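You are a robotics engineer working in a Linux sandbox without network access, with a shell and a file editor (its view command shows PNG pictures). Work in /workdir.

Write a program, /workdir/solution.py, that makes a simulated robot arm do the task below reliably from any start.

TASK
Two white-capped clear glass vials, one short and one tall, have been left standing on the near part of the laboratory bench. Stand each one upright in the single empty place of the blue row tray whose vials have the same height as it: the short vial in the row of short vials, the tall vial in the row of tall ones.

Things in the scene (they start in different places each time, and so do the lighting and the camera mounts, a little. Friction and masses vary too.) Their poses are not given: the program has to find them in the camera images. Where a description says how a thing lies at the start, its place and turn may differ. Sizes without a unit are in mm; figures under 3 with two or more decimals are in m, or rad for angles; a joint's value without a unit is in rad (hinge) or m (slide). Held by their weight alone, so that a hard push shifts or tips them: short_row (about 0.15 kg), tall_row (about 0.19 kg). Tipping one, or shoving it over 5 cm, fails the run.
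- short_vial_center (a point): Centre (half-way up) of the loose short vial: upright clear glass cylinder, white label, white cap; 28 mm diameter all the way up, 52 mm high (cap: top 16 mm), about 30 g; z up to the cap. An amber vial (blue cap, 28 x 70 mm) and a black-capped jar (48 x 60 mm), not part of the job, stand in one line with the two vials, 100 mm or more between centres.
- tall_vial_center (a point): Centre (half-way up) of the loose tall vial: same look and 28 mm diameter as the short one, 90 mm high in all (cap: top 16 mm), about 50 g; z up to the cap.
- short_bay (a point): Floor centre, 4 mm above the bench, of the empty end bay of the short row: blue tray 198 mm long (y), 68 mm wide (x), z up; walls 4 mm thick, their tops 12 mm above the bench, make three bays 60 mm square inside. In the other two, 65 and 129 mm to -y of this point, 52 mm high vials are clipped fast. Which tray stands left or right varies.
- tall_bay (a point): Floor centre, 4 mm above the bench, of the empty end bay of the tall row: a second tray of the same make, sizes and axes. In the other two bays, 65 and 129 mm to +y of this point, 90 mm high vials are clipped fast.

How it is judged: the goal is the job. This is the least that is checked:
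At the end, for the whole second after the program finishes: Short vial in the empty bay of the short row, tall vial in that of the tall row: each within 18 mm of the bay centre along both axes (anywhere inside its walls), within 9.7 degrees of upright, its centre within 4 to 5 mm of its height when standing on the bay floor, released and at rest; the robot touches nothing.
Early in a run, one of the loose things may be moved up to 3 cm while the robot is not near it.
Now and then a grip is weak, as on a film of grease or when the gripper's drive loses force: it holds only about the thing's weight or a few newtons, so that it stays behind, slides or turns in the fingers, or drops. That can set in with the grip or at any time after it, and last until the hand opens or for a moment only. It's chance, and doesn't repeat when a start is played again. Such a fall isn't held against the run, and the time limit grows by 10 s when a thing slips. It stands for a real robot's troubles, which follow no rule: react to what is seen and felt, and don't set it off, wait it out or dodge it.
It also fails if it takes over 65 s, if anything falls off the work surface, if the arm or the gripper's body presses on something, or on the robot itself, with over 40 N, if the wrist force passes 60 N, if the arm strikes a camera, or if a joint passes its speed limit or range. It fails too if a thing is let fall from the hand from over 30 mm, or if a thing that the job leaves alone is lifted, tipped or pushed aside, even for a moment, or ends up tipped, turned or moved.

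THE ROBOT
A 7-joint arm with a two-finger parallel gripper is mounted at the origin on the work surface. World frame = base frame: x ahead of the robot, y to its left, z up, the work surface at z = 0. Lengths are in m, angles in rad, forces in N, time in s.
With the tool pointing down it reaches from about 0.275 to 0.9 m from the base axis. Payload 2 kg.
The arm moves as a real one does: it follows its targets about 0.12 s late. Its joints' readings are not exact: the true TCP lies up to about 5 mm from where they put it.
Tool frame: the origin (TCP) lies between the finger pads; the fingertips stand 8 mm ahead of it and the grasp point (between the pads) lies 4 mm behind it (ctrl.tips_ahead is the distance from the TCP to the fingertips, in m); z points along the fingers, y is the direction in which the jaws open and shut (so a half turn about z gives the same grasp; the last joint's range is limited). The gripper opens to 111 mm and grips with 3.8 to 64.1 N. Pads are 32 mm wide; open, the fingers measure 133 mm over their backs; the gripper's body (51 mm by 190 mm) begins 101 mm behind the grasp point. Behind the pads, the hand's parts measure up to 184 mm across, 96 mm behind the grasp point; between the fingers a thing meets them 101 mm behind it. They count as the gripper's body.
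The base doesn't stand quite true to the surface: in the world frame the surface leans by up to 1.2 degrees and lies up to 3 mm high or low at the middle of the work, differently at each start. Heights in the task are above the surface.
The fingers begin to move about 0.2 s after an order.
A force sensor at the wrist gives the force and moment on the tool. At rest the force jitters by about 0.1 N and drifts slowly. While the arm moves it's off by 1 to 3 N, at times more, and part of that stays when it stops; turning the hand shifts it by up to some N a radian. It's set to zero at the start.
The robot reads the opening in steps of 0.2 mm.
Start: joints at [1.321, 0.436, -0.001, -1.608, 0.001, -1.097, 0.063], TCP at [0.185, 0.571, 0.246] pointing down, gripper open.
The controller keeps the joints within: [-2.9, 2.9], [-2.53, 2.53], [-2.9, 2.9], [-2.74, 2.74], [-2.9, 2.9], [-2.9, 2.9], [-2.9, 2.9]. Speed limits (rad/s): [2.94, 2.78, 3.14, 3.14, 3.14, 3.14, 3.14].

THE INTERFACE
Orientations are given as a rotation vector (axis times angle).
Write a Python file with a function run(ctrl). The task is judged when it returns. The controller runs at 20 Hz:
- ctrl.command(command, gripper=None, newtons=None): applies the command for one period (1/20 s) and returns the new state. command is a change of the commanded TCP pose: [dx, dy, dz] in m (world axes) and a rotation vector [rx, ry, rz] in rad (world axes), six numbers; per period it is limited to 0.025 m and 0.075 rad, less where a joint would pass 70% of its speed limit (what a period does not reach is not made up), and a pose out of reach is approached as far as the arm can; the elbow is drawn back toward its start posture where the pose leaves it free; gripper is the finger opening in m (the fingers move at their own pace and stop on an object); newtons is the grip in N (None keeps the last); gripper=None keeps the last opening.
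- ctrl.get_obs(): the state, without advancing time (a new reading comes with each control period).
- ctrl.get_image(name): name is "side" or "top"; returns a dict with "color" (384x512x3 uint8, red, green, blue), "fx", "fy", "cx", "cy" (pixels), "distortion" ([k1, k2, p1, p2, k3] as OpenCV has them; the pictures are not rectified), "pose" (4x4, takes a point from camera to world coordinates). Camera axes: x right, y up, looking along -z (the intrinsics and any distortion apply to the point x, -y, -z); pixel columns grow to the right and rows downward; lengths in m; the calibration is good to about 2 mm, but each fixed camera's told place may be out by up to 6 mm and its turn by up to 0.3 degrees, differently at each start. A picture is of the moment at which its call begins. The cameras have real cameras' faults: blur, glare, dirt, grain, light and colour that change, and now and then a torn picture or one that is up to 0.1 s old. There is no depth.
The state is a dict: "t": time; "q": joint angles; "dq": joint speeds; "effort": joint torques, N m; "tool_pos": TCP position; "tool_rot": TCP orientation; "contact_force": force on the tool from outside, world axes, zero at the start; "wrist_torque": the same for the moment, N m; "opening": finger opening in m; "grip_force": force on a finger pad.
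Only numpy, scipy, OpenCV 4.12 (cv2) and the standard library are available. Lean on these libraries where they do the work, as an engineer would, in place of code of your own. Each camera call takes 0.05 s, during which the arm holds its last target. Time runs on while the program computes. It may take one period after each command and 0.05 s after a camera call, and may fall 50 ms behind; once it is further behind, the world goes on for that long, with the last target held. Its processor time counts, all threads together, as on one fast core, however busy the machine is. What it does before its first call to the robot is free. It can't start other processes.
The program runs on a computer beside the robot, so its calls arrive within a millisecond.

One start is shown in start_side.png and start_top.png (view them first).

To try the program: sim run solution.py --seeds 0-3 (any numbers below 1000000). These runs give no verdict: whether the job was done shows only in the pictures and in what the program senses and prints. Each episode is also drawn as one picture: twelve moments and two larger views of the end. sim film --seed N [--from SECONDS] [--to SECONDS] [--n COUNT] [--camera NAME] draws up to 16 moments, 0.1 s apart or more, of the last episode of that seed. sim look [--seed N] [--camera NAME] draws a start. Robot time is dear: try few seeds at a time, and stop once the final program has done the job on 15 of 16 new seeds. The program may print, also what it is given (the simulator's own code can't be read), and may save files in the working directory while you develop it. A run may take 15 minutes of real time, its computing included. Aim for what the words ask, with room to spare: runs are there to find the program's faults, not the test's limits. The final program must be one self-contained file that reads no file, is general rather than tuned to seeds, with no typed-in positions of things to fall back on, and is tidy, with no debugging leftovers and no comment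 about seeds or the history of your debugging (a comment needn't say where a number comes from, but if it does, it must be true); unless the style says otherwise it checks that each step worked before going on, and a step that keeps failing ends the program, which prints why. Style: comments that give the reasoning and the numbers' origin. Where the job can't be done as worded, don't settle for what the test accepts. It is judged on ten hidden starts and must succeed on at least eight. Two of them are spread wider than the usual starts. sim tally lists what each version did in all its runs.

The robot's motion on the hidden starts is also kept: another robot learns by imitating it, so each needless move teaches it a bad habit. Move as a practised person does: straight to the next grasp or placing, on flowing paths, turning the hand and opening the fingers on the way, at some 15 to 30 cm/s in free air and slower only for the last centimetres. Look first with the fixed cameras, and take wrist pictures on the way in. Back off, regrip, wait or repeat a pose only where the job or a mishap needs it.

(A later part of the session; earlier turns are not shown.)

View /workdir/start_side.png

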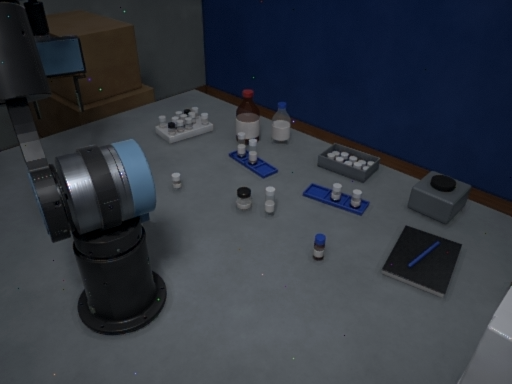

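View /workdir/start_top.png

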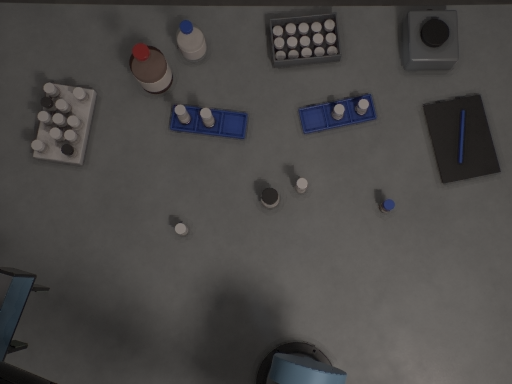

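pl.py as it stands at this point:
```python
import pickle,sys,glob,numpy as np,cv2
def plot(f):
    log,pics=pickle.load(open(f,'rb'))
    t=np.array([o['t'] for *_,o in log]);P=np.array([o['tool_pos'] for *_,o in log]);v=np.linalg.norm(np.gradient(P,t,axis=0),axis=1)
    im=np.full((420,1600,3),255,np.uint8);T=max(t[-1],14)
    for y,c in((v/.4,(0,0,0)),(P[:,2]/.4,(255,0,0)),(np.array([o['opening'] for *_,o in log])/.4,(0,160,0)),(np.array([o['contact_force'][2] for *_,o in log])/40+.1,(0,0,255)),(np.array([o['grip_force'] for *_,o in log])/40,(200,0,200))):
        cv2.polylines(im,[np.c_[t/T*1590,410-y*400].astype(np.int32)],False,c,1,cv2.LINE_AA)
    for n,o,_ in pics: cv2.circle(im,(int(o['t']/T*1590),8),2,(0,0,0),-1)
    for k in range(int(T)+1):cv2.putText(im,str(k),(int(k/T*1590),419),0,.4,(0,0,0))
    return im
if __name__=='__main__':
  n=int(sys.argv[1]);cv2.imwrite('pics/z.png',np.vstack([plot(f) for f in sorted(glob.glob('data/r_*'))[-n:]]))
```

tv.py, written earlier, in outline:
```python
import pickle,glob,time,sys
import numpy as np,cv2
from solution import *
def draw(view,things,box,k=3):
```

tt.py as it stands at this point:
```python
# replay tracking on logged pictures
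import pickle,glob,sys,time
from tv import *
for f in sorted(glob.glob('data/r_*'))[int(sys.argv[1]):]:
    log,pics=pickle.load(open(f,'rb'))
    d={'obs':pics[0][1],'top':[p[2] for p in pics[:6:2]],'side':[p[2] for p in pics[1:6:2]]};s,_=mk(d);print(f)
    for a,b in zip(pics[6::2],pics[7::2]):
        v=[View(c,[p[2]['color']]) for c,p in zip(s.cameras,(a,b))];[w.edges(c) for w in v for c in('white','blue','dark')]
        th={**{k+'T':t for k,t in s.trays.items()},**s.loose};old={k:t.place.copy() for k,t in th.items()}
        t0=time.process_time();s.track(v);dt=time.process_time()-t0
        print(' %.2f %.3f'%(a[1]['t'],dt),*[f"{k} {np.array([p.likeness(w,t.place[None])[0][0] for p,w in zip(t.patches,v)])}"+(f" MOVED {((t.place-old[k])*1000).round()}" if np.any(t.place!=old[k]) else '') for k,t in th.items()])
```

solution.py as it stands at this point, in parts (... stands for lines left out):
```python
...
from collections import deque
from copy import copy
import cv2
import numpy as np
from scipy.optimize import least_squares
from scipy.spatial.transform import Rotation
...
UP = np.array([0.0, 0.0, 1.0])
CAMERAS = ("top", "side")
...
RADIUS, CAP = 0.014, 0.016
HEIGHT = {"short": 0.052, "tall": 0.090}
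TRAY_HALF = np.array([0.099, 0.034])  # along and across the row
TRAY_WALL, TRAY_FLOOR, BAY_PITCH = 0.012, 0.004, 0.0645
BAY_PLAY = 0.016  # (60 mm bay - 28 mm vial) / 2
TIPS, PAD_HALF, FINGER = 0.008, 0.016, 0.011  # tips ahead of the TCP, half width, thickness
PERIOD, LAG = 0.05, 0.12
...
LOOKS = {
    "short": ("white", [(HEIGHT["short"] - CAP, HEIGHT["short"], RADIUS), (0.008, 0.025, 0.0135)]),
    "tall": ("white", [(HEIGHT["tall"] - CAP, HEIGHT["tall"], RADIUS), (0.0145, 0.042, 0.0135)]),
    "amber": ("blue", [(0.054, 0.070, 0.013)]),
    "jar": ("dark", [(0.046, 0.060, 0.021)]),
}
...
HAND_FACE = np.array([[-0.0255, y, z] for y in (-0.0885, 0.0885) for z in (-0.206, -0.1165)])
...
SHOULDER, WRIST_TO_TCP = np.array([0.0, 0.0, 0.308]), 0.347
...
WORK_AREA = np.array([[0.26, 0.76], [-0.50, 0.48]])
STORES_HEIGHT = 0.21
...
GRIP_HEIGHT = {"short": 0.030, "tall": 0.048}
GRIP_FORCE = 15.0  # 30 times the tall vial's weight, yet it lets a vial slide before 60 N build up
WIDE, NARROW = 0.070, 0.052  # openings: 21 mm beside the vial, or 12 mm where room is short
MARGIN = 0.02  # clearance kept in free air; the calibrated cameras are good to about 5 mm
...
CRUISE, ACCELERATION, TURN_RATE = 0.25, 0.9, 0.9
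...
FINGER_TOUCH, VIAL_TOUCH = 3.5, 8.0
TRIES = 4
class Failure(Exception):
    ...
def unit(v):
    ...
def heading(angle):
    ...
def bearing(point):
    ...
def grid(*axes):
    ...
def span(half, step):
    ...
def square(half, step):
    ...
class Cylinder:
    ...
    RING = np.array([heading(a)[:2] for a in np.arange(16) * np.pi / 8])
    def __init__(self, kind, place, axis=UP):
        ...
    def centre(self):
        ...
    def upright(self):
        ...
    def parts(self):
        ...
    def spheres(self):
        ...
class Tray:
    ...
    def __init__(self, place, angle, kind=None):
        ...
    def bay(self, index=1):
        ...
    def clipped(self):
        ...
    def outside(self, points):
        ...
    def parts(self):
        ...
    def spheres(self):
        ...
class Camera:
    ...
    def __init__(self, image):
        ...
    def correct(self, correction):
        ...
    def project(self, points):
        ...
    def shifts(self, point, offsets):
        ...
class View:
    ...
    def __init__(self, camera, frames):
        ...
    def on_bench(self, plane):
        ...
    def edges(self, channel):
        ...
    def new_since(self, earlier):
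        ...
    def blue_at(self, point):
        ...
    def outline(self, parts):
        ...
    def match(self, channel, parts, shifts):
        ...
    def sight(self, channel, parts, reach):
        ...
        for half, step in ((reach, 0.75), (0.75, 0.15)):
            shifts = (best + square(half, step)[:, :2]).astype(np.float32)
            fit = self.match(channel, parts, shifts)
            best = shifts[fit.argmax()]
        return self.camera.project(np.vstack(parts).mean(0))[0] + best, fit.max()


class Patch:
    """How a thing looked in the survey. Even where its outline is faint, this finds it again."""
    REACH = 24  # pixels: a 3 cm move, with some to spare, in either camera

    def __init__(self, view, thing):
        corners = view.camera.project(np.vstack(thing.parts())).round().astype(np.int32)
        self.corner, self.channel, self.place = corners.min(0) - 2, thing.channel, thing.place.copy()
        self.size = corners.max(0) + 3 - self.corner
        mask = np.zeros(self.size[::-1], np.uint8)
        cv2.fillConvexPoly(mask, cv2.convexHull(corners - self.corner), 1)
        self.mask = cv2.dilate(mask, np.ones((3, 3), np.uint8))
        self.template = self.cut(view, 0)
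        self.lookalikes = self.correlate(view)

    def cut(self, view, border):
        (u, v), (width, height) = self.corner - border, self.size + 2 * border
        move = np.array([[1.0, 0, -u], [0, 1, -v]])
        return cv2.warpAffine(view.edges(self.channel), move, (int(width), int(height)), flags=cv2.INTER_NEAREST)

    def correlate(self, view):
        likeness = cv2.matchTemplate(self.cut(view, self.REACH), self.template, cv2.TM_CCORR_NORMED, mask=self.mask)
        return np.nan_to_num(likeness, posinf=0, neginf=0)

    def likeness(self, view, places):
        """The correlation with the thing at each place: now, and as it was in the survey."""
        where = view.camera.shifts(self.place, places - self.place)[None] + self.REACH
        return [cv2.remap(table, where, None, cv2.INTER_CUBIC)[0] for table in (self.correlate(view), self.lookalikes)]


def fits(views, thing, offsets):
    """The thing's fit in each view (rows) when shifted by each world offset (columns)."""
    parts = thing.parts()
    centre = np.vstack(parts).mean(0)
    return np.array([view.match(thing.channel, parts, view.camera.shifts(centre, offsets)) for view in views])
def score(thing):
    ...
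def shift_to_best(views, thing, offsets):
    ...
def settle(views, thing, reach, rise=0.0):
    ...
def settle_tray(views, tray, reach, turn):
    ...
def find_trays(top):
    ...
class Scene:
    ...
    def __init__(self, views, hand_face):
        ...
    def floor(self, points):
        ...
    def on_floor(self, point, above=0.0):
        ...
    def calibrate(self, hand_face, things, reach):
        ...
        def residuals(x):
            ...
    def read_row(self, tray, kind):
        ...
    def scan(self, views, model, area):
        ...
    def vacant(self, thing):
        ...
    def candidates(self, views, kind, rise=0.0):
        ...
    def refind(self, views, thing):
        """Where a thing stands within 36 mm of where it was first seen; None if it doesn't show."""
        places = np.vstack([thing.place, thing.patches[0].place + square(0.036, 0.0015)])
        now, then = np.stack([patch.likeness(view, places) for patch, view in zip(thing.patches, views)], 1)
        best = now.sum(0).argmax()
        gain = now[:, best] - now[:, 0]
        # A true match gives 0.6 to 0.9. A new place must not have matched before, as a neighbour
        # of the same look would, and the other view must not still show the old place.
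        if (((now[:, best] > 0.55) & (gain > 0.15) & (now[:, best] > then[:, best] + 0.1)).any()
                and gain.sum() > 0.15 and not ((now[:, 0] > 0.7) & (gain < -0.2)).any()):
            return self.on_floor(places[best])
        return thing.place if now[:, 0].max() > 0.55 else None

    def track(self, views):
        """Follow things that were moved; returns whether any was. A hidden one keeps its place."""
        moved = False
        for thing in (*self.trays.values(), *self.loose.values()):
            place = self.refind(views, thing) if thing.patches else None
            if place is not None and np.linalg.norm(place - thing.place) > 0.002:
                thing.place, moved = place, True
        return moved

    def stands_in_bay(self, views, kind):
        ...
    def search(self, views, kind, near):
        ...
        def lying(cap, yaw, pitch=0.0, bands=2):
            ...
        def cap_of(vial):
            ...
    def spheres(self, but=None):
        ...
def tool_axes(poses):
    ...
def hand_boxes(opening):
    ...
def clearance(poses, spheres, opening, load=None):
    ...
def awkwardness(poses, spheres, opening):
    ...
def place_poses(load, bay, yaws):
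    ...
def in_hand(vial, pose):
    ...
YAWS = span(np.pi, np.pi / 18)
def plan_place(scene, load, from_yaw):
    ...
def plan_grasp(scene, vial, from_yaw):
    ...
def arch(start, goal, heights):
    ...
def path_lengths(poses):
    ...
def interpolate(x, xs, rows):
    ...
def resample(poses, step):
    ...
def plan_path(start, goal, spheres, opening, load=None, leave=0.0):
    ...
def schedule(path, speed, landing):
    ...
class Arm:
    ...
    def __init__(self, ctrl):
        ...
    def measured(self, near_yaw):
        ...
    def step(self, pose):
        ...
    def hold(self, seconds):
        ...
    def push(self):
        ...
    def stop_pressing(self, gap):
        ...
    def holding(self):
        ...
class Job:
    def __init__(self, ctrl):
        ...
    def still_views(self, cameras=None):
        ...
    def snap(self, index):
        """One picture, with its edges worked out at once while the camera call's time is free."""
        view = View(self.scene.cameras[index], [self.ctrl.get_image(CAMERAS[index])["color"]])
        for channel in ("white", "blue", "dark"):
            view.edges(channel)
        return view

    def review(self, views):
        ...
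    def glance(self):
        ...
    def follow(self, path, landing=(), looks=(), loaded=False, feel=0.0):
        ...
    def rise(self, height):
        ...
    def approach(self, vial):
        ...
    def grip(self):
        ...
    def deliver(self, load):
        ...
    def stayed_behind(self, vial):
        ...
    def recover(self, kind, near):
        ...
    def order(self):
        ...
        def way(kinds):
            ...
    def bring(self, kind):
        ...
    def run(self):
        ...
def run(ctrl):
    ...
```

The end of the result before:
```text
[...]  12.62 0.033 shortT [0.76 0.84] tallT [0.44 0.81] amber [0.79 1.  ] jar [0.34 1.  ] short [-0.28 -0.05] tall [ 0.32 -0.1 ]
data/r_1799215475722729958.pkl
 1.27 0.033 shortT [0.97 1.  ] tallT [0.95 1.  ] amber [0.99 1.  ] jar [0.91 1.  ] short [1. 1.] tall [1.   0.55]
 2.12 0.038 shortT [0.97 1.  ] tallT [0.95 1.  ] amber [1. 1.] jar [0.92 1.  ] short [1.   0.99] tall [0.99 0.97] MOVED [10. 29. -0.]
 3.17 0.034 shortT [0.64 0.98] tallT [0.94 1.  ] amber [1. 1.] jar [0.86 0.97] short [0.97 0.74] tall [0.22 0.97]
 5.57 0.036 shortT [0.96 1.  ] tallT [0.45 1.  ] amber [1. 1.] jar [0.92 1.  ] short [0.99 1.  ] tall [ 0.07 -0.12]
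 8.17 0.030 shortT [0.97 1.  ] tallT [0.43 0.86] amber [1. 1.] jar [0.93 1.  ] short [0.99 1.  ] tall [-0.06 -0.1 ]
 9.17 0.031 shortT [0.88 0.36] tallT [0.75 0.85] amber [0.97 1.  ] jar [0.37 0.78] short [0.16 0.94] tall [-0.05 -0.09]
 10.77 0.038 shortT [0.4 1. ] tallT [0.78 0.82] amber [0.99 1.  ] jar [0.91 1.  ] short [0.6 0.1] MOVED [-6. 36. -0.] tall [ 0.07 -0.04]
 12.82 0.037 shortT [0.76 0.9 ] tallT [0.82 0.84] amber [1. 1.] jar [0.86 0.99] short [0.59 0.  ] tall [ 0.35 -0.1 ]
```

```bash
cd /workdir; python3 - <<'E'
s=open('solution.py').read()
def rep(a,b):
    global s
    assert s.count(a)==1,a
    s=s.replace(a,b)
def cut(a,b,new):
    global s
    i=s.index(a);j=s.index(b,i);s=s[:i]+new+s[j:]
cut("        # A true match gives 0.6","    def track(",'''        # A clear view gives over 0.85, and the best chance match on the arm under 0.7. A new place
        # must not have matched before, as a neighbour of the same look would, and the other view
        # must not still show the old place.
        sure = (now[:, best] > 0.75) | (now[:, best].mean() > 0.6)
        if ((sure & (gain > 0.1) & (now[:, best] > then[:, best] + 0.1)).any()
                and not ((now[:, 0] > 0.75) & (gain < -0.2)).any()):
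            return self.on_floor(places[best])
        return thing.place if now[:, 0].max() > 0.6 else None

''')
open('solution.py','w').write(s)
E
sim run dev.py --seeds 3-8; python3 pl.py 6
```

View /workdir/pics/z.png

```text
seed 3: ran (14.04 s, 0.34 s of it while the program computed)
  peaks (forces smoothed over 0.04 s; joint_speed as a share of its limit): {'wrist_N': 25.39, 'joint_speed': 0.22}
  printed:
    0.64 __init__ amber [495. 256.] [1.27 1.06] jar [430. -53.] [1.36 0.94] short [ 545. -318.] [1.14 0.58] tall [394. 168.] [1.14 0.7 ]
    3.14 follow arrived pose [394. 168.  46.] [70.  0.] end-dz 0.0 zmax 0.246
    4.69 track {'amber': array([495., 256.]), 'jar': array([430., -53.]), 'short': array([ 524., -317.])}{'short': array([549., -92.]), 'tall': array([640., 211.])}
    4.69 follow moved pose [568. 152. 146.] [70.  0.] end-dz 98.8 zmax 0.146
    5.84 follow touched pose [629. 147.  56.] [70.  0.] end-dz 9.1 zmax 0.150
    7.19 stands_in_bay tall True [0.4  0.62] off [-5.  1.  0.]
    8.79 follow arrived pose [ 524. -317.   30.] [70.  0.] end-dz 0.0 zmax 0.128
    11.79 follow touched pose [546. -27.  35.] [70.  0.] end-dz 8.6 zmax 0.153
    12.64 follow arrived pose [546. -27. 110.] [70.  0.] end-dz 0.0 zmax 0.110
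    12.74 stands_in_bay short True [0.28 0.58] off [13. 10.  0.]
    The short vial is seen standing in its bay, 16 mm from the centre.
    The tall vial is seen standing in its bay, 5 mm from the centre.
    /workdir/data/r_1799215624589540642.pkl
seed 4: ran (12.46 s, 0.26 s of it while the program computed)
  peaks (forces smoothed over 0.04 s; joint_speed as a share of its limit): {'wrist_N': 28.98, 'joint_speed': 0.19}
  printed:
    0.56 __init__ amber [440. -72.] [1.28 1.15] jar [ 420. -183.] [1.27 1.31] short [491. 195.] [1.26 1.1 ] tall [470. 103.] [1.23 1.2 ]
    3.11 follow arrived pose [491. 195.  30.] [70.  0.] end-dz 0.0 zmax 0.246
    5.01 follow touched pose [576. 199.  33.] [70.  0.] end-dz 7.2 zmax 0.098
    6.01 stands_in_bay short False 
    6.66 follow arrived pose [470. 103.  48.] [70.  0.] end-dz 0.0 zmax 0.118
    6.81 stands_in_bay short False 
    8.81 stands_in_bay short True [1.15 0.85] off [-6.  0.  0.]
    10.11 follow touched pose [ 541. -167.   50.] [70.  0.] end-dz 6.5 zmax 0.214
    11.06 follow arrived pose [ 541. -167.  147.] [70.  0.] end-dz 0.0 zmax 0.147
    11.16 stands_in_bay tall True [0.26 1.1 ] off [-5.  2.  0.]
    The short vial is seen standing in its bay, 6 mm from the centre.
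    The tall vial is seen standing in its bay, 5 mm from the centre.
    /workdir/data/r_1799215627000700108.pkl
seed 5: ran (13.48 s, 0.28 s of it while the program computed)
  peaks (forces smoothed over 0.04 s; joint_speed as a share of its limit): {'wrist_N': 32.8, 'joint_speed': 0.22}
  printed:
    0.58 __init__ amber [ 450. -272.] [1.26 1.21] jar [495. -58.] [1.33 1.3 ] short [446. 247.] [1.17 0.35] tall [411. 163.] [1.19 0.51]
    3.13 follow arrived pose [411. 163.  49.] [70.  0.] end-dz 0.0 zmax 0.246
    3.28 track {'amber': array([ 450., -272.]), 'jar': array([495., -58.]), 'short': array([446., 247.])}{'short': array([ 680., -228.]), 'tall': array([545., 204.])}
    5.38 follow touched pose [530. 141.  53.] [70.  0.] end-dz 7.7 zmax 0.144
    6.53 stands_in_bay tall True [0.81 0.55] off [-5.  2.  0.]
    7.18 follow arrived pose [446. 247.  32.] [70.  0.] end-dz 0.0 zmax 0.138
    11.23 follow touched pose [ 687. -164.   30.] [50.  0.] end-dz 6.6 zmax 0.196
    12.08 follow arrived pose [ 687. -164.  107.] [50.  0.] end-dz 0.0 zmax 0.107
    12.18 stands_in_bay short True [0.41 0.72] off [ 5. 10.  0.]
    The short vial is seen standing in its bay, 12 mm from the centre.
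    The tall vial is seen standing in its bay, 5 mm from the centre.
    /workdir/data/r_1799215623847351878.pkl
seed 6: ran (14.47 s, 0.33 s of it while the program computed)
  peaks (forces smoothed over 0.04 s; joint_speed as a share of its limit): {'wrist_N': 27.45, 'joint_speed': 0.24}
  printed:
    0.62 __init__ amber [452. 199.] [1.27 1.15] jar [477. 112.] [1.37 1.32] short [ 423. -173.] [1.22 0.99] tall [466. -79.] [1.25 1.1 ]
    4.12 follow arrived pose [466. -79.  49.] [70.  0.] end-dz 0.0 zmax 0.246
    6.42 follow touched pose [ 575. -137.   52.] [70.  0.] end-dz 7.1 zmax 0.142
    7.58 track {'amber': array([452., 199.]), 'jar': array([477., 112.]), 'short': array([ 405., -182.]), 'tall': array([ 575., -137.])}{'short': array([630., 252.]), 'tall': array([580., -73.])}
    7.58 stands_in_bay tall True [0.33 0.85] off [-2.  1.  0.]
    7.58 follow moved pose [ 479. -160.  114.] [70.  0.] end-dz 82.6 zmax 0.134
    8.28 follow arrived pose [ 405. -182.   31.] [70.  0.] end-dz 0.0 zmax 0.114
    12.22 follow touched pose [634. 317.  34.] [70.  0.] end-dz 7.2 zmax 0.141
    13.07 follow arrived pose [634. 317. 110.] [70.  0.] end-dz 0.0 zmax 0.110
    13.18 stands_in_bay short True [1.12 0.9 ] off [-3. -1.  0.]
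    The short vial is seen standing in its bay, 3 mm from the centre.
    The tall vial is seen standing in its bay, 2 mm from the centre.
    /workdir/data/r_1799215624681733547.pkl
seed 7: ran (14.07 s, 0.22 s of it while the program computed)
  peaks (forces smoothed over 0.04 s; joint_speed as a share of its limit): {'wrist_N': 27.42, 'joint_speed': 0.34}
  printed:
    0.52 __init__ amber [408. 238.] [1.26 1.07] jar [484. -91.] [1.33 1.28] short [516.  16.] [1.16 0.48] tall [ 358. -242.] [1.12 0.47]
    3.87 track {'amber': array([408., 238.]), 'jar': array([484., -91.]), 'short': array([516.,  16.]), 'tall': array([ 358., -242.])}{'short': array([692., -95.]), 'tall': array([527., 249.])}
    3.87 follow moved pose [ 350. -206.  127.] [70. -0.] end-dz 81.7 zmax 0.246
    4.47 follow arrived pose [ 358. -242.   46.] [70.  0.] end-dz 0.0 zmax 0.127
    7.97 follow touched pose [537. 186.  57.] [70.  0.] end-dz 10.3 zmax 0.148
    9.07 track {'amber': array([442., 202.]), 'jar': array([484., -91.]), 'short': array([516.,  16.]), 'tall': array([537., 186.])}{'short': array([692., -95.]), 'tall': array([527., 249.])}
    9.07 stands_in_bay tall True [0.61 0.4 ] off [0. 5. 0.]
    9.07 follow moved pose [524.  77. 103.] [70.  0.] end-dz 72.6 zmax 0.121
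    9.72 follow arrived pose [516.  16.  30.] [70.  0.] end-dz 0.0 zmax 0.103
    9.87 track {'amber': array([411., 228.]), 'jar': array([484., -91.]), 'tall': array([538., 191.])}{'short': array([692., -95.]), 'tall': array([527., 249.])}
    11.82 follow touched pose [701. -31.  36.] [50.  0.] end-dz 11.5 zmax 0.101
    12.67 follow arrived pose [701. -31. 107.] [50.  0.] end-dz 0.0 zmax 0.107
    12.77 track {'amber': array([435., 252.]), 'jar': array([484., -91.]), 'tall': array([538., 191.]), 'short': array([701., -31.])}{'short': array([692., -95.]), 'tall': array([527., 249.])}
    12.77 stands_in_bay short True [0.75 0.36] off [-2.  0.  0.]
    The short vial is seen standing in its bay, 2 mm from the centre.
    The tall vial is seen standing in its bay, 5 mm from the centre.
    /workdir/data/r_1799215647396060989.pkl
seed 8: ran (15.57 s, 0.22 s of it while the program computed)
  peaks (forces smoothed over 0.04 s; joint_speed as a share of its limit): {'wrist_N': 28.4, 'joint_speed': 0.24}
  printed:
    0.52 __init__ amber [461.  89.] [1.28 1.2 ] jar [439. 212.] [1.37 1.34] short [ 414. -357.] [0.94 1.09] tall [445.  -5.] [1.14 1.16]
    2.12 track {'amber': array([461.,  89.]), 'jar': array([439., 212.]), 'short': array([ 431., -352.]), 'tall': array([445.,  -5.])}{'short': array([598., 214.]), 'tall': array([527., -44.])}
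    2.12 follow moved pose [332. 243. 177.] [71. -0.] end-dz 129.9 zmax 0.246
    3.72 follow arrived pose [445.  -5.  47.] [70.  0.] end-dz 0.0 zmax 0.177
    3.87 track {'amber': array([478., 120.]), 'jar': array([439., 212.]), 'short': array([ 431., -352.])}{'short': array([598., 214.]), 'tall': array([527., -44.])}
    6.42 follow touched pose [ 523. -108.   51.] [70.  0.] end-dz 8.1 zmax 0.195
    7.87 stands_in_bay tall True [1.01 0.72] off [-2.  0.  0.]
    8.52 follow arrived pose [ 431. -352.   30.] [70.  0.] end-dz 0.0 zmax 0.121
    13.32 follow touched pose [589. 278.  32.] [70.  0.] end-dz 7.1 zmax 0.187
    14.17 follow arrived pose [589. 278. 108.] [70.  0.] end-dz 0.0 zmax 0.108
    14.27 stands_in_bay short True [1.14 1.16] off [-4. -5.  0.]
    The short vial is seen standing in its bay, 6 mm from the centre.
    The tall vial is seen standing in its bay, 2 mm from the centre.
    /workdir/data/r_1799215646791937685.pkl
seed 3 drawn, picture: /workdir/pics/film_26_3.png
seed 4 drawn, picture: /workdir/pics/film_26_4.png
seed 5 drawn, picture: /workdir/pics/film_26_5.png
seed 6 drawn, picture: /workdir/pics/film_26_6.png
seed 7 drawn, picture: /workdir/pics/film_26_7.png
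seed 8 drawn, picture: /workdir/pics/film_26_8.png
6 run
```

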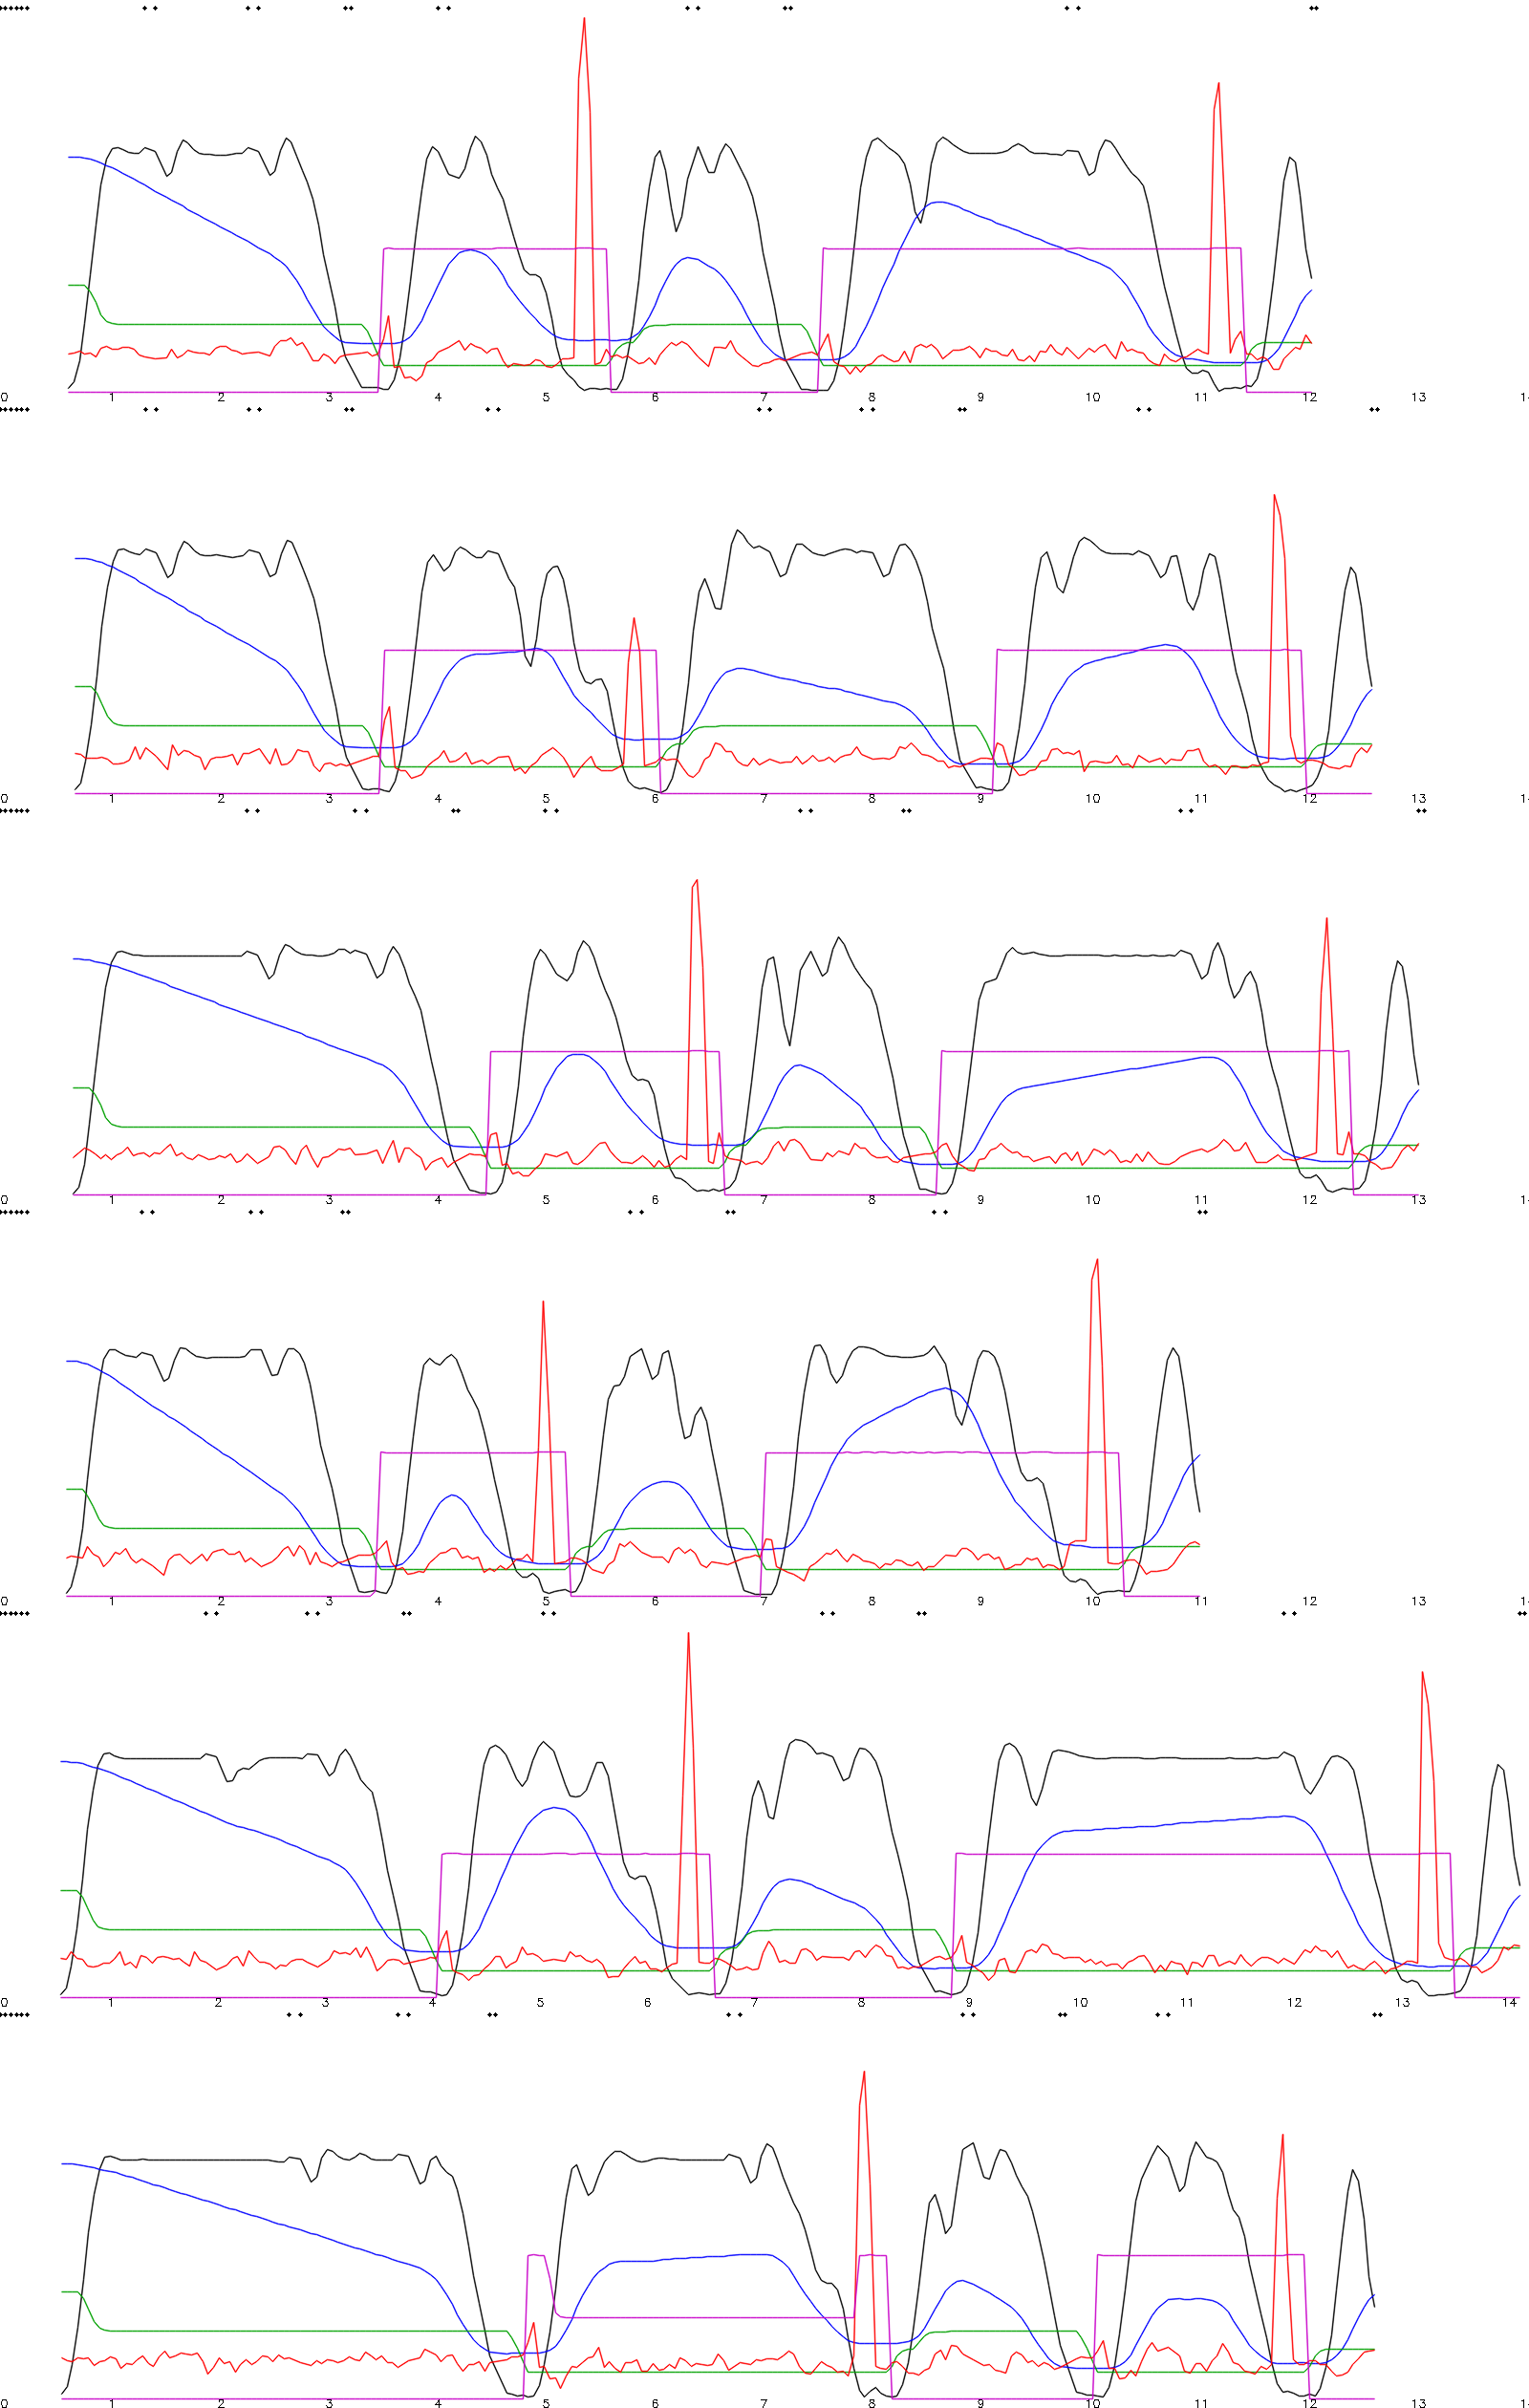

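View /workdir/pics/film_26_3.png

```bash
cd /workdir; ls data/r_*; cat > ve.py <<'E'
import pickle,glob,sys
from tv import *
rows=[]
for f in [sorted(glob.glob('data/r_*'))[int(i)] for i in sys.argv[1:]]:
    log,pics=pickle.load(open(f,'rb'))
    d={'obs':pics[0][1],'top':[p[2] for p in pics[:6:2]],'side':[p[2] for p in pics[1:6:2]]};s,_=mk(d)
    for a,b in zip(pics[6::2],pics[7::2]):
        v=[View(c,[p[2]['color']]) for c,p in zip(s.cameras,(a,b))];s.track(v)
    row=[]
    for k,t in s.trays.items():
      for w,p in zip(v,(a,b)):
        u=w.camera.project(t.bay()+UP*.02)[0].astype(int);box=(u[0]-30,u[0]+30,u[1]-30,u[1]+30)
        row.append(draw(w,[(Cylinder(k,t.bay()).parts(),(0,0,255)),(t.parts(),(0,255,0))],box,7))
    rows.append(np.hstack(row))
cv2.imwrite('pics/z.png',np.vstack(rows))
E
python3 ve.py 3 4 6
```

View /workdir/pics/z.png

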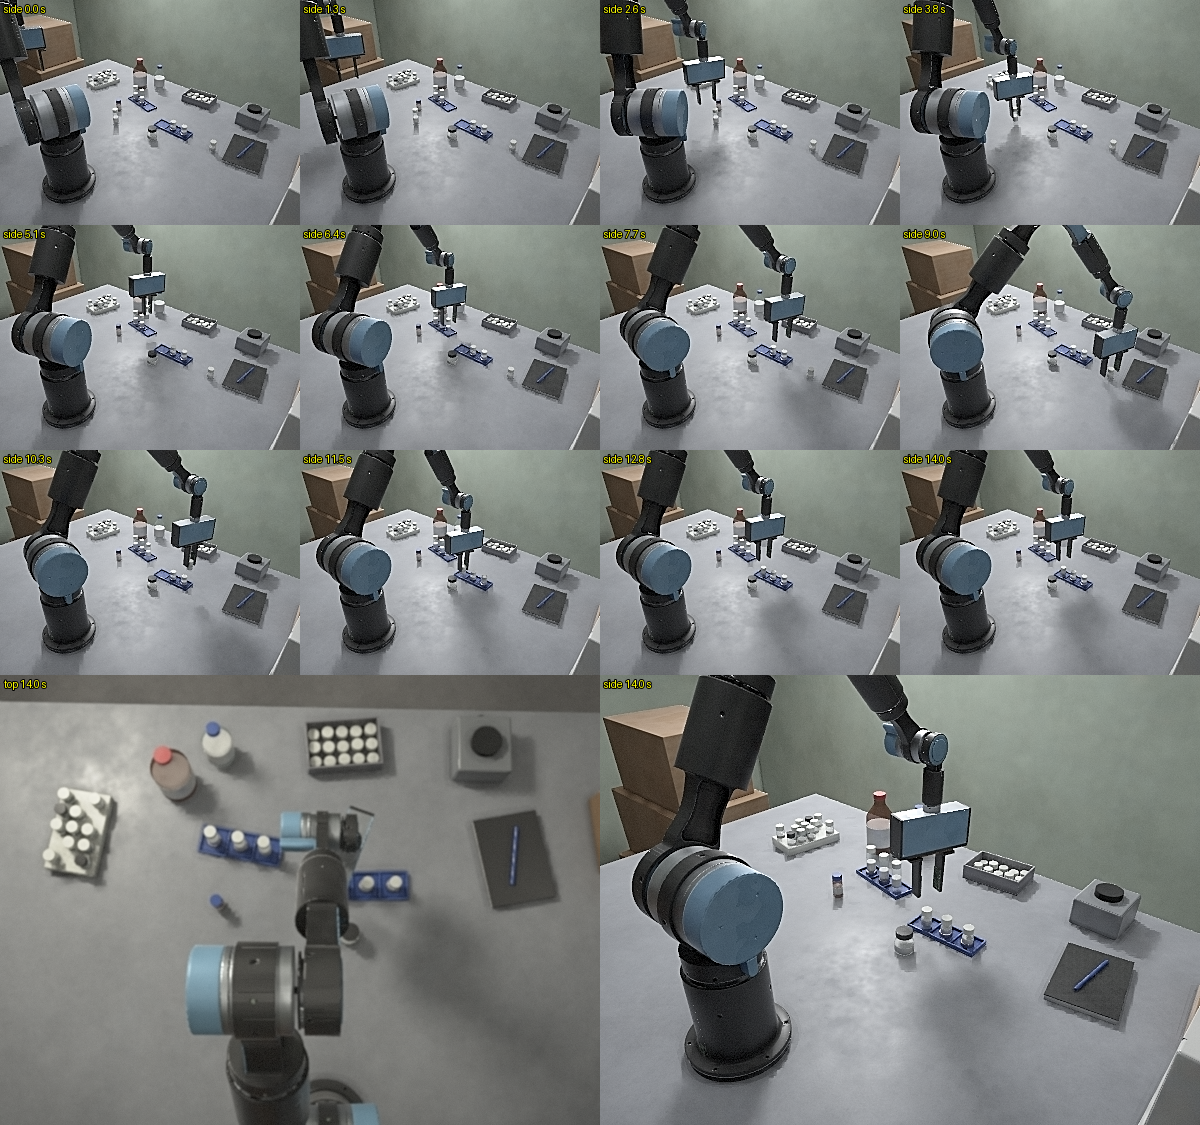

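```text
data/r_1799215472513091101.pkl
data/r_1799215474098096857.pkl
data/r_1799215475722729958.pkl
data/r_1799215623847351878.pkl
data/r_1799215624589540642.pkl
data/r_1799215624681733547.pkl
data/r_1799215627000700108.pkl
data/r_1799215646791937685.pkl
data/r_1799215647396060989.pkl
```

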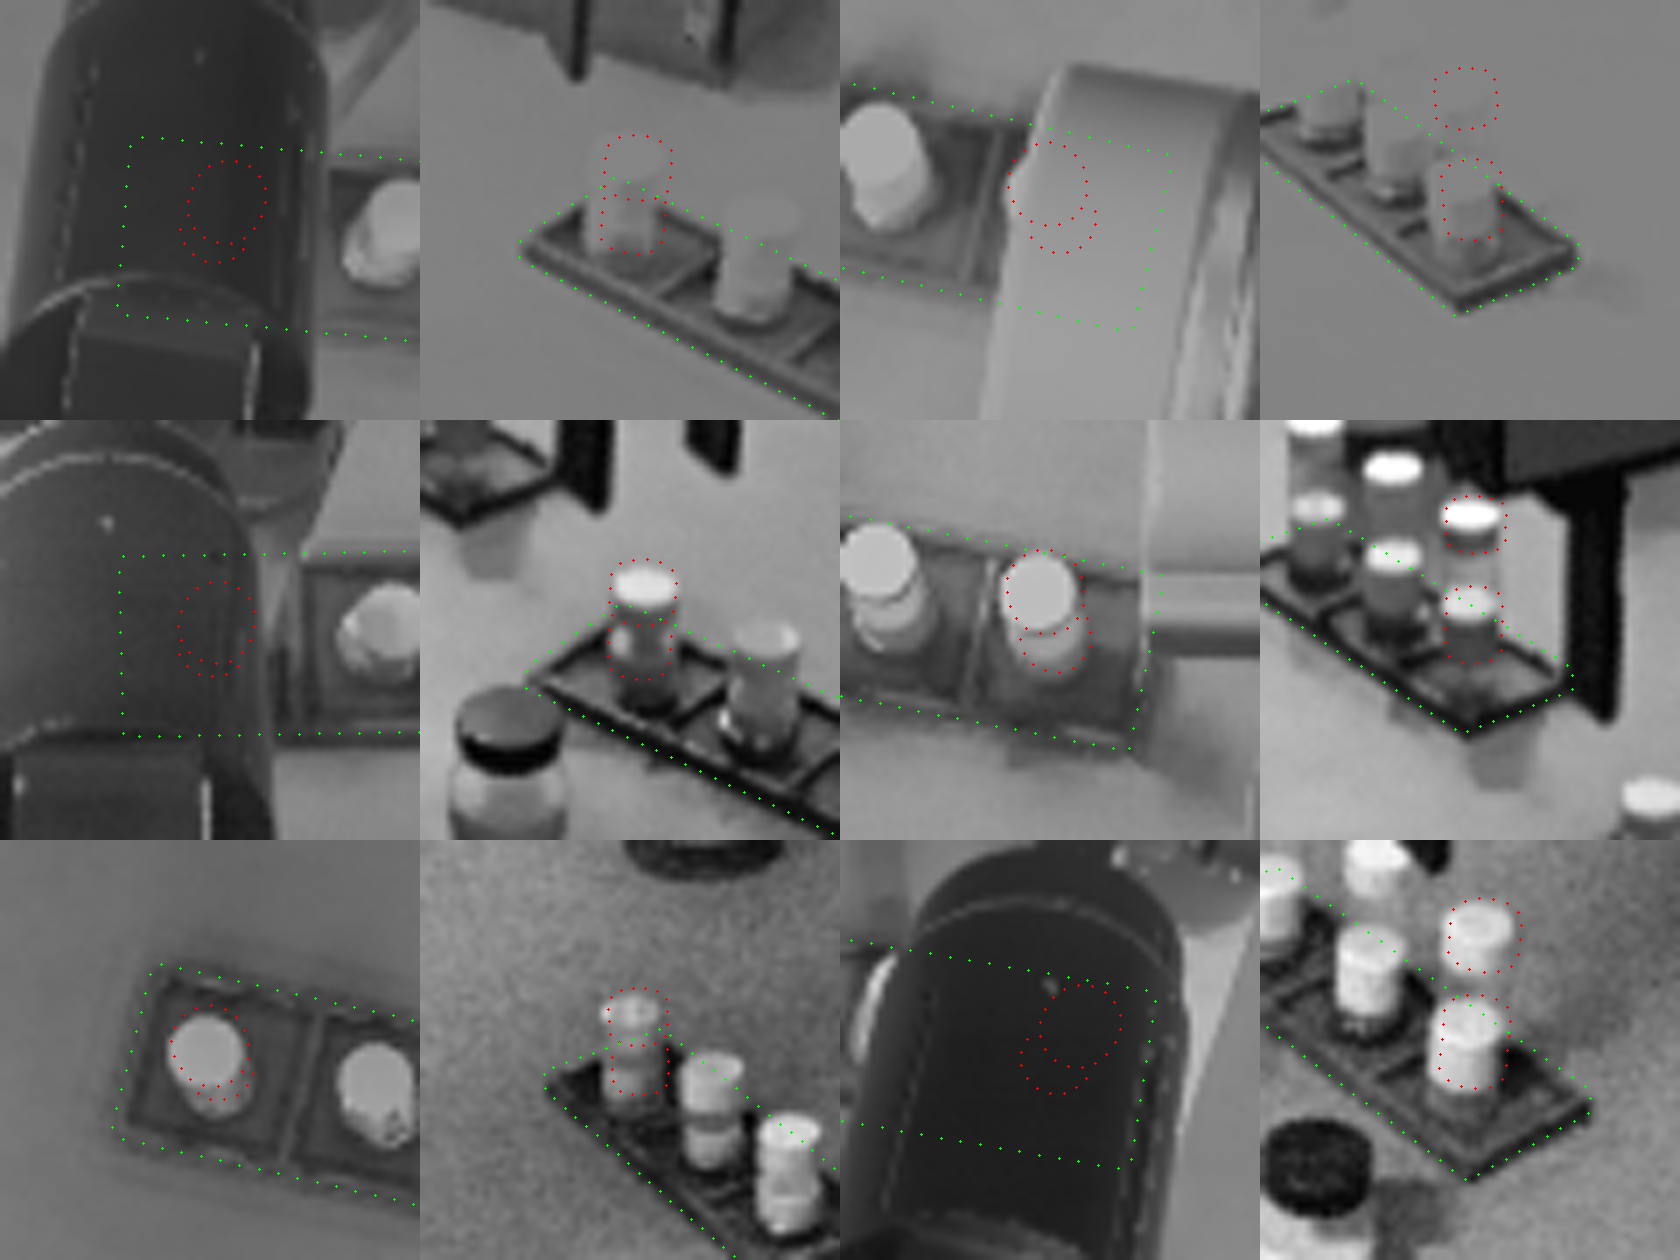

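```bash
cd /workdir; python3 - <<'E'
s=open('solution.py').read()
def rep(a,b):
    global s
    assert s.count(a)==1,a
    s=s.replace(a,b)
def cut(a,b,new):
    global s
    i=s.index(a);j=s.index(b,i);s=s[:i]+new+s[j:]
cut("class Patch:","    def likeness(",'''class Patch:
    """How a thing looked in one view. Even where its outline is faint, this finds it again."""
    REACH = 24  # pixels: a 3 cm move, with some to spare, in either camera

    def __init__(self, view, thing):
        corners = view.camera.project(np.vstack(thing.parts() + [thing.place])).round().astype(np.int32)
        self.corner, self.place = corners.min(0) - 2, thing.place.copy()
        self.size = corners.max(0) + 3 - self.corner
        mask = np.zeros(self.size[::-1], np.float32)
        cv2.fillConvexPoly(mask, cv2.convexHull(corners - self.corner), 1)
        self.mask = cv2.dilate(mask, np.ones((3, 3), np.uint8))
        self.channels = sorted({"white", "blue" if thing.channel == "blue" else "white"})
        self.template = self.cut(view, 0) * self.mask[..., None]
        self.lookalikes = self.correlate(view)

    def cut(self, view, border):
        (u, v), (width, height) = self.corner - border, self.size + 2 * border
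        move = np.array([[1.0, 0, -u], [0, 1, -v]])
        return np.dstack([cv2.warpAffine(view.edges(channel), move, (int(width), int(height)), flags=cv2.INTER_NEAREST)
                          for channel in self.channels])

    def correlate(self, view):
        """Normalised correlation at each shift; a nearly blank spot is not scaled up to a match."""
        window, own = self.cut(view, self.REACH), (self.template ** 2).sum() + 1e-6
        energy = cv2.matchTemplate((window ** 2).sum(2), self.mask, cv2.TM_CCORR)
        return cv2.matchTemplate(window, self.template, cv2.TM_CCORR) / np.sqrt(own * np.maximum(energy, 0.7 * own))

''')
rep('''            for channel in ("white", "blue", "dark"):''' if False else '''        for channel in ("white", "blue", "dark"):''','''        for channel in ("white", "blue"):''')
open('solution.py','w').write(s)
E
python3 tt.py 3 | cut -c1-200; cat > tb.py <<'E'
import pickle,glob,sys
from tv import *
for f in sorted(glob.glob('data/r_*')):
    log,pics=pickle.load(open(f,'rb'))
    d={'obs':pics[0][1],'top':[p[2] for p in pics[:6:2]],'side':[p[2] for p in pics[1:6:2]]};s,_=mk(d)
    nb={k:t.clipped()[0] for k,t in s.trays.items()};o={k:'' for k in nb}
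    for k in nb: nb[k].patches=[Patch(w,nb[k]) for w in s.first_views]
    for a,b in zip(pics[6::2],pics[7::2]):
        v=[View(c,[p[2]['color']]) for c,p in zip(s.cameras,(a,b))];s.track(v)
        for k,t in s.trays.items():
            L=[]
            for p,w in zip(nb[k].patches,v):
                q=copy(p);sh=(w.camera.project(t.bay())[0]-w.camera.project(p.place)[0]).round().astype(int);q.corner=p.corner+sh;q.place=t.bay()
                L.append(q.likeness(w,t.bay()+square(.016,.0015)@t.axes)[0].max())
            old=s.loose[k];g=s.stands_in_bay(v,k);s.loose[k]=old
            o[k]+=f" {L[0]:.2f}/{L[1]:.2f}{'*' if g else ' '}"
    for k in o:print(k[0],o[k])
E
python3 tb.py
```

```text
data/r_1799215623847351878.pkl
 1.33 0.038 shortT [1. 1.] tallT [1. 1.] amber [1. 1.] jar [0.99 1.  ] short [0.99 0.88] tall [0.98 0.89]
 2.28 0.039 shortT [1.   0.46] tallT [0.99 0.99] amber [0.95 0.96] jar [0.96 0.93] short [0.27 0.95] tall [0.78 0.99]
 3.18 0.037 shortT [0.96 0.97] MOVED [ 19. -14.  -0.] tallT [0.75 0.85] amber [0.85 0.96] jar [0.95 0.94] short [0.31 0.27] tall [0.11 0.96]
 4.03 0.039 shortT [0.96 0.96] tallT [0.66 0.92] amber [0.85 0.97] jar [0.96 0.92] short [-0.09  0.79] tall [-0.33  0.19]
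 6.33 0.039 shortT [0.9  0.93] tallT [0.19 0.78] amber [1. 1.] jar [0.95 0.98] short [-0.12  0.9 ] tall [0.17 0.19]
 7.23 0.038 shortT [0.96 0.97] tallT [0.53 0.72] amber [0.86 0.95] jar [0.97 0.98] short [0.25 0.86] tall [-0.08  0.15]
 9.83 0.038 shortT [0.88 0.92] tallT [0.87 0.79] amber [1.   0.99] jar [0.64 1.  ] short [ 0.06 -0.01] tall [-0.26  0.06]
 12.08 0.040 shortT [0.61 0.86] tallT [0.74 0.79] amber [1.   0.99] jar [-0.1  1. ] short [ 0.01 -0.01] tall [0.07 0.05]
data/r_1799215624589540642.pkl
 1.34 0.039 shortT [0.99 1.  ] tallT [1. 1.] amber [1. 1.] jar [0.98 1.  ] short [1. 1.] tall [1. 1.]
 2.29 0.038 shortT [0.99 1.  ] tallT [1. 1.] amber [1.   0.98] jar [0.99 1.  ] short [1. 1.] tall [1. 1.]
 3.19 0.038 shortT [0.99 1.  ] tallT [1.   0.95] amber [1.  0.7] jar [0.99 1.  ] short [1. 1.] tall [-0.06  0.98]
 4.49 0.039 shortT [0.99 0.99] tallT [0.35 0.94] amber [-0.06  0.96] jar [0.95 0.92] short [0.98 0.92] MOVED [-21.   2.  -0.] tall [0.09 0.22]
 6.99 0.039 shortT [0.93 0.97] tallT [0.7  0.86] amber [1.   0.97] jar [0.97 0.97] short [0.98 0.92] tall [0.5 0.2]
 7.94 0.037 shortT [0.57 0.97] tallT [0.82 0.87] amber [1.   0.96] jar [0.12 0.99] short [0.96 0.88] tall [0.15 0.18]
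 8.84 0.038 shortT [0.4  0.97] tallT [0.83 0.86] amber [1.   0.97] jar [-0.08  0.99] short [-0.44  0.75] tall [-0.08  0.19]
 10.49 0.038 shortT [0.42 0.98] tallT [0.83 0.86] amber [1.   0.97] jar [0.7  0.99] short [0.12 0.03] tall [-0.25  0.18]
 12.64 0.039 shortT [0.68 0.85] tallT [0.8  0.83] amber [1.   0.97] jar [0.67 1.  ] short [0.25 0.04] tall [0.03 0.19]
data/r_1799215624681733547.pkl
 2.27 0.040 shortT [0.9  0.97] tallT [0.93 0.99] amber [0.94 0.98] jar [0.85 0.96] short [1. 1.] tall [0.99 0.99]
 3.27 0.038 shortT [0.92 0.64] tallT [0.84 0.98] amber [0.58 0.98] jar [0.11 0.84] short [0.99 1.  ] tall [0.99 0.99]
 4.17 0.040 shortT [0.91 0.65] tallT [0.36 0.77] amber [0.9  0.98] jar [0.83 0.97] short [0.99 0.99] tall [0.22 0.51]
 5.03 0.040 shortT [0.91 0.95] tallT [0.2  0.84] amber [0.89 0.99] jar [0.83 0.97] short [0.99 0.2 ] tall [ 0.25 -0.01]
 7.38 0.039 shortT [0.91 0.97] tallT [0.49 0.71] amber [0.87 0.98] jar [0.88 0.98] short [0.97 0.93] MOVED [-18.  -9.  -0.] tall [ 0.17 -0.07]
 8.32 0.039 shortT [0.91 0.97] tallT [0.79 0.21] amber [0.88 0.98] jar [0.89 0.98] short [ 0.75 -0.02] MOVED [ 54. -27.  -0.] tall [-0.14 -0.11]
 10.88 0.040 shortT [0.36 0.98] tallT [0.85 0.75] amber [0.68 0.99] jar [0.84 0.98] short [-0.  0.] tall [ 0.06 -0.02]
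 13.07 0.038 shortT [0.78 0.88] tallT [0.85 0.75] amber [0.94 0.99] jar [0.89 0.98] short [-0.01  0.07] tall [-0.01 -0.  ]
data/r_1799215627000700108.pkl
 1.31 0.040 shortT [0.99 0.98] tallT [1.   0.98] amber [1.   0.99] jar [1.   0.93] short [0.99 0.98] tall [1.   0.99]
 2.31 0.041 shortT [0.99 0.98] tallT [1.   0.98] amber [1.   0.98] jar [1.   0.95] short [0.98 0.96] tall [1.   0.99]
 3.16 0.040 shortT [0.65 0.91] tallT [1.   0.98] amber [1.   0.99] jar [0.99 0.92] short [0.56 0.94] tall [1.   0.98]
 5.81 0.041 shortT [0.75 0.86] tallT [1.   0.97] amber [1.   0.99] jar [0.99 0.96] short [0.16 0.03] tall [0.99 0.95]
 6.71 0.041 shortT [0.32 0.69] tallT [1.   0.97] amber [1.   0.98] jar [0.99 0.92] short [-0.01 -0.37] tall [0.4  0.93]
 8.61 0.040 shortT [0.81 0.74] tallT [0.46 0.97] amber [0.17 0.99] jar [0.99 0.96] short [-0.04  0.17] tall [0.04 0.07]
 11.06 0.042 shortT [0.81 0.74] tallT [0.54 0.79] amber [0.14 0.99] jar [0.19 0.93] short [-0.05  0.07] tall [-0.12  0.09]
data/r_1799215646791937685.pkl
 1.92 0.040 shortT [0.99 1.  ] tallT [0.99 1.  ] amber [1. 1.] jar [0.99 1.  ] short [0.96 0.98] MOVED [17.  5. -0.] tall [1. 1.]
 2.87 0.041 shortT [0.94 0.88] tallT [0.94 1.  ] amber [-0.12  1.  ] jar [-0.36  0.87] short [0.96 0.98] tall [1. 1.]
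 3.77 0.040 shortT [0.93 0.22] tallT [0.45 0.91] amber [0.15 0.43] jar [0.98 1.  ] short [0.97 0.97] tall [0.26 0.96]
 5.07 0.040 shortT [0.95 0.99] tallT [0.33 0.94] amber [0.99 1.  ] jar [0.98 1.  ] short [0.95 0.97] tall [-0.28  0.18]
 7.67 0.041 shortT [0.99 1.  ] tallT [0.83 0.72] amber [0.99 1.  ] jar [0.98 1.  ] short [0.95 0.97] tall [0.1  0.18]
 8.57 0.042 shortT [0.99 1.  ] tallT [0.83 0.78] amber [0.99 1.  ] jar [0.98 1.  ] short [-0.49  0.87] tall [0.1  0.19]
 11.97 0.038 shortT [0.5 1. ] tallT [0.84 0.78] amber [0.99 1.  ] jar [-0.25  1.  ] short [0.1  0.02] tall [0.13 0.18]
 14.17 0.039 shortT [0.79 0.86] tallT [0.84 0.78] amber [1. 1.] jar [0.98 1.  ] short [0.07 0.03] tall [0.08 0.18]
data/r_1799215647396060989.pkl
 2.67 0.041 shortT [1. 1.] tallT [1.  0.5] amber [1.  0.9] jar [1. 1.] short [1.   0.93] tall [1. 1.]
 3.67 0.040 shortT [1.   0.99] tallT [0.92 0.68] MOVED [22.  8.  0.] amber [0.94 0.85] jar [0.48 0.74] short [0.99 0.58] tall [0.99 0.99]
 4.52 0.040 shortT [0.99 0.27] tallT [0.91 0.89] amber [0.95 0.86] jar [0.99 0.13] short [0.94 0.28] tall [-0.12  0.92]
 6.72 0.041 shortT [0.99 0.99] tallT [0.61 0.9 ] amber [0.94 0.87] jar [1. 1.] short [0.97 0.93] tall [0.   0.02]
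 8.87 0.039 shortT [0.99 0.99] tallT [0.35 0.83] amber [-0.07  0.86] jar [1. 1.] short [1.   0.94] tall [-0.02  0.02]
 9.77 0.040 shortT [0.94 0.98] tallT [0.76 0.8 ] amber [0.11 0.86] jar [0.97 0.99] short [-0.3   0.72] tall [-0.01  0.01]
 10.67 0.041 shortT [0.81 0.98] tallT [0.78 0.83] amber [0.78 0.86] jar [0.98 0.96] short [0.09 0.01] tall [0.01 0.  ]
 12.67 0.040 shortT [0.76 0.83] tallT [0.22 0.83] amber [0.12 0.86] jar [0.96 0.96] short [0.43 0.01] tall [0.04 0.  ]
s  0.52/0.26  0.52/0.25  0.50/0.23  0.53/0.20  0.56/0.19  0.54/0.20  0.18/0.19* 0.91/0.71*
t  0.63/0.15  0.65/0.17  0.69/0.18  0.53/0.18  0.32/0.92* 0.96/0.37* 0.95/0.79* 0.94/0.88*
s  0.61/0.20  0.62/0.24  0.64/0.33  0.57/0.32  0.97/0.90* 0.98/0.91* 0.98/0.91* 0.98/0.93*
t  0.59/0.20  0.54/0.20  0.54/0.07  0.52/0.47  0.50/0.22  0.53/0.20  0.54/0.23  0.58/0.92*
s  0.48/0.34  0.47/0.34  0.53/0.29  0.48/0.30  0.49/0.31  0.48/0.26  0.20/0.29  0.71/0.65*
t  0.35/0.15  0.37/0.15  0.37/0.15  0.38/0.16  0.72/0.95* 0.94/0.94* 0.93/0.91* 0.94/0.94*
s  0.60/0.33  0.57/0.22  0.55/0.30  0.56/0.29  0.53/0.26  0.55/0.31  0.76/0.34  0.25/0.84*
t  0.54/0.22  0.52/0.21  0.40/0.21  0.50/0.21  0.75/0.84* 0.85/0.59* 0.95/0.77* 0.39/0.80*
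s  0.62/0.30  0.60/0.30  0.59/0.30  0.62/0.30  0.61/0.29  0.62/0.27  0.60/0.28  0.62/0.28  0.33/0.80*
t  0.56/0.24  0.57/0.23  0.55/0.23  0.26/0.23  0.50/0.62* 0.94/0.66* 0.93/0.63* 0.94/0.63* 0.93/0.55*
s  0.43/0.27  0.49/0.24  0.46/0.20  0.47/0.23  0.44/0.21  0.46/0.21  0.39/0.20  0.95/0.90*
t  0.48/0.28  0.49/0.22  0.61/0.15  0.60/0.03  0.30/0.83* 0.94/0.15* 0.93/0.96* 0.93/0.96*
s  0.65/0.28  0.66/0.26  0.49/0.33  0.59/0.45  0.63/0.35  0.96/0.79* 0.97/0.86*
t  0.56/0.12  0.54/0.12  0.55/0.11  0.54/0.09  0.56/0.14  0.66/0.10  0.24/0.96*
s  0.60/0.30  0.73/0.15  0.60/0.40  0.63/0.29  0.57/0.28  0.58/0.30  0.30/0.34  0.88/0.93*
t  0.47/0.12  0.49/0.12  0.45/0.13  0.52/0.12  0.81/0.56* 0.93/0.96* 0.92/0.96* 0.92/0.96*
s  0.46/0.38  0.47/0.38  0.46/0.28  0.46/0.39  0.47/0.38  0.45/0.38  0.18/0.37  0.55/0.62*
t  0.49/0.22  0.47/0.03  0.43/0.24  0.39/0.28  0.55/0.48* 0.93/0.58* 0.94/0.85* 0.47/0.86
```

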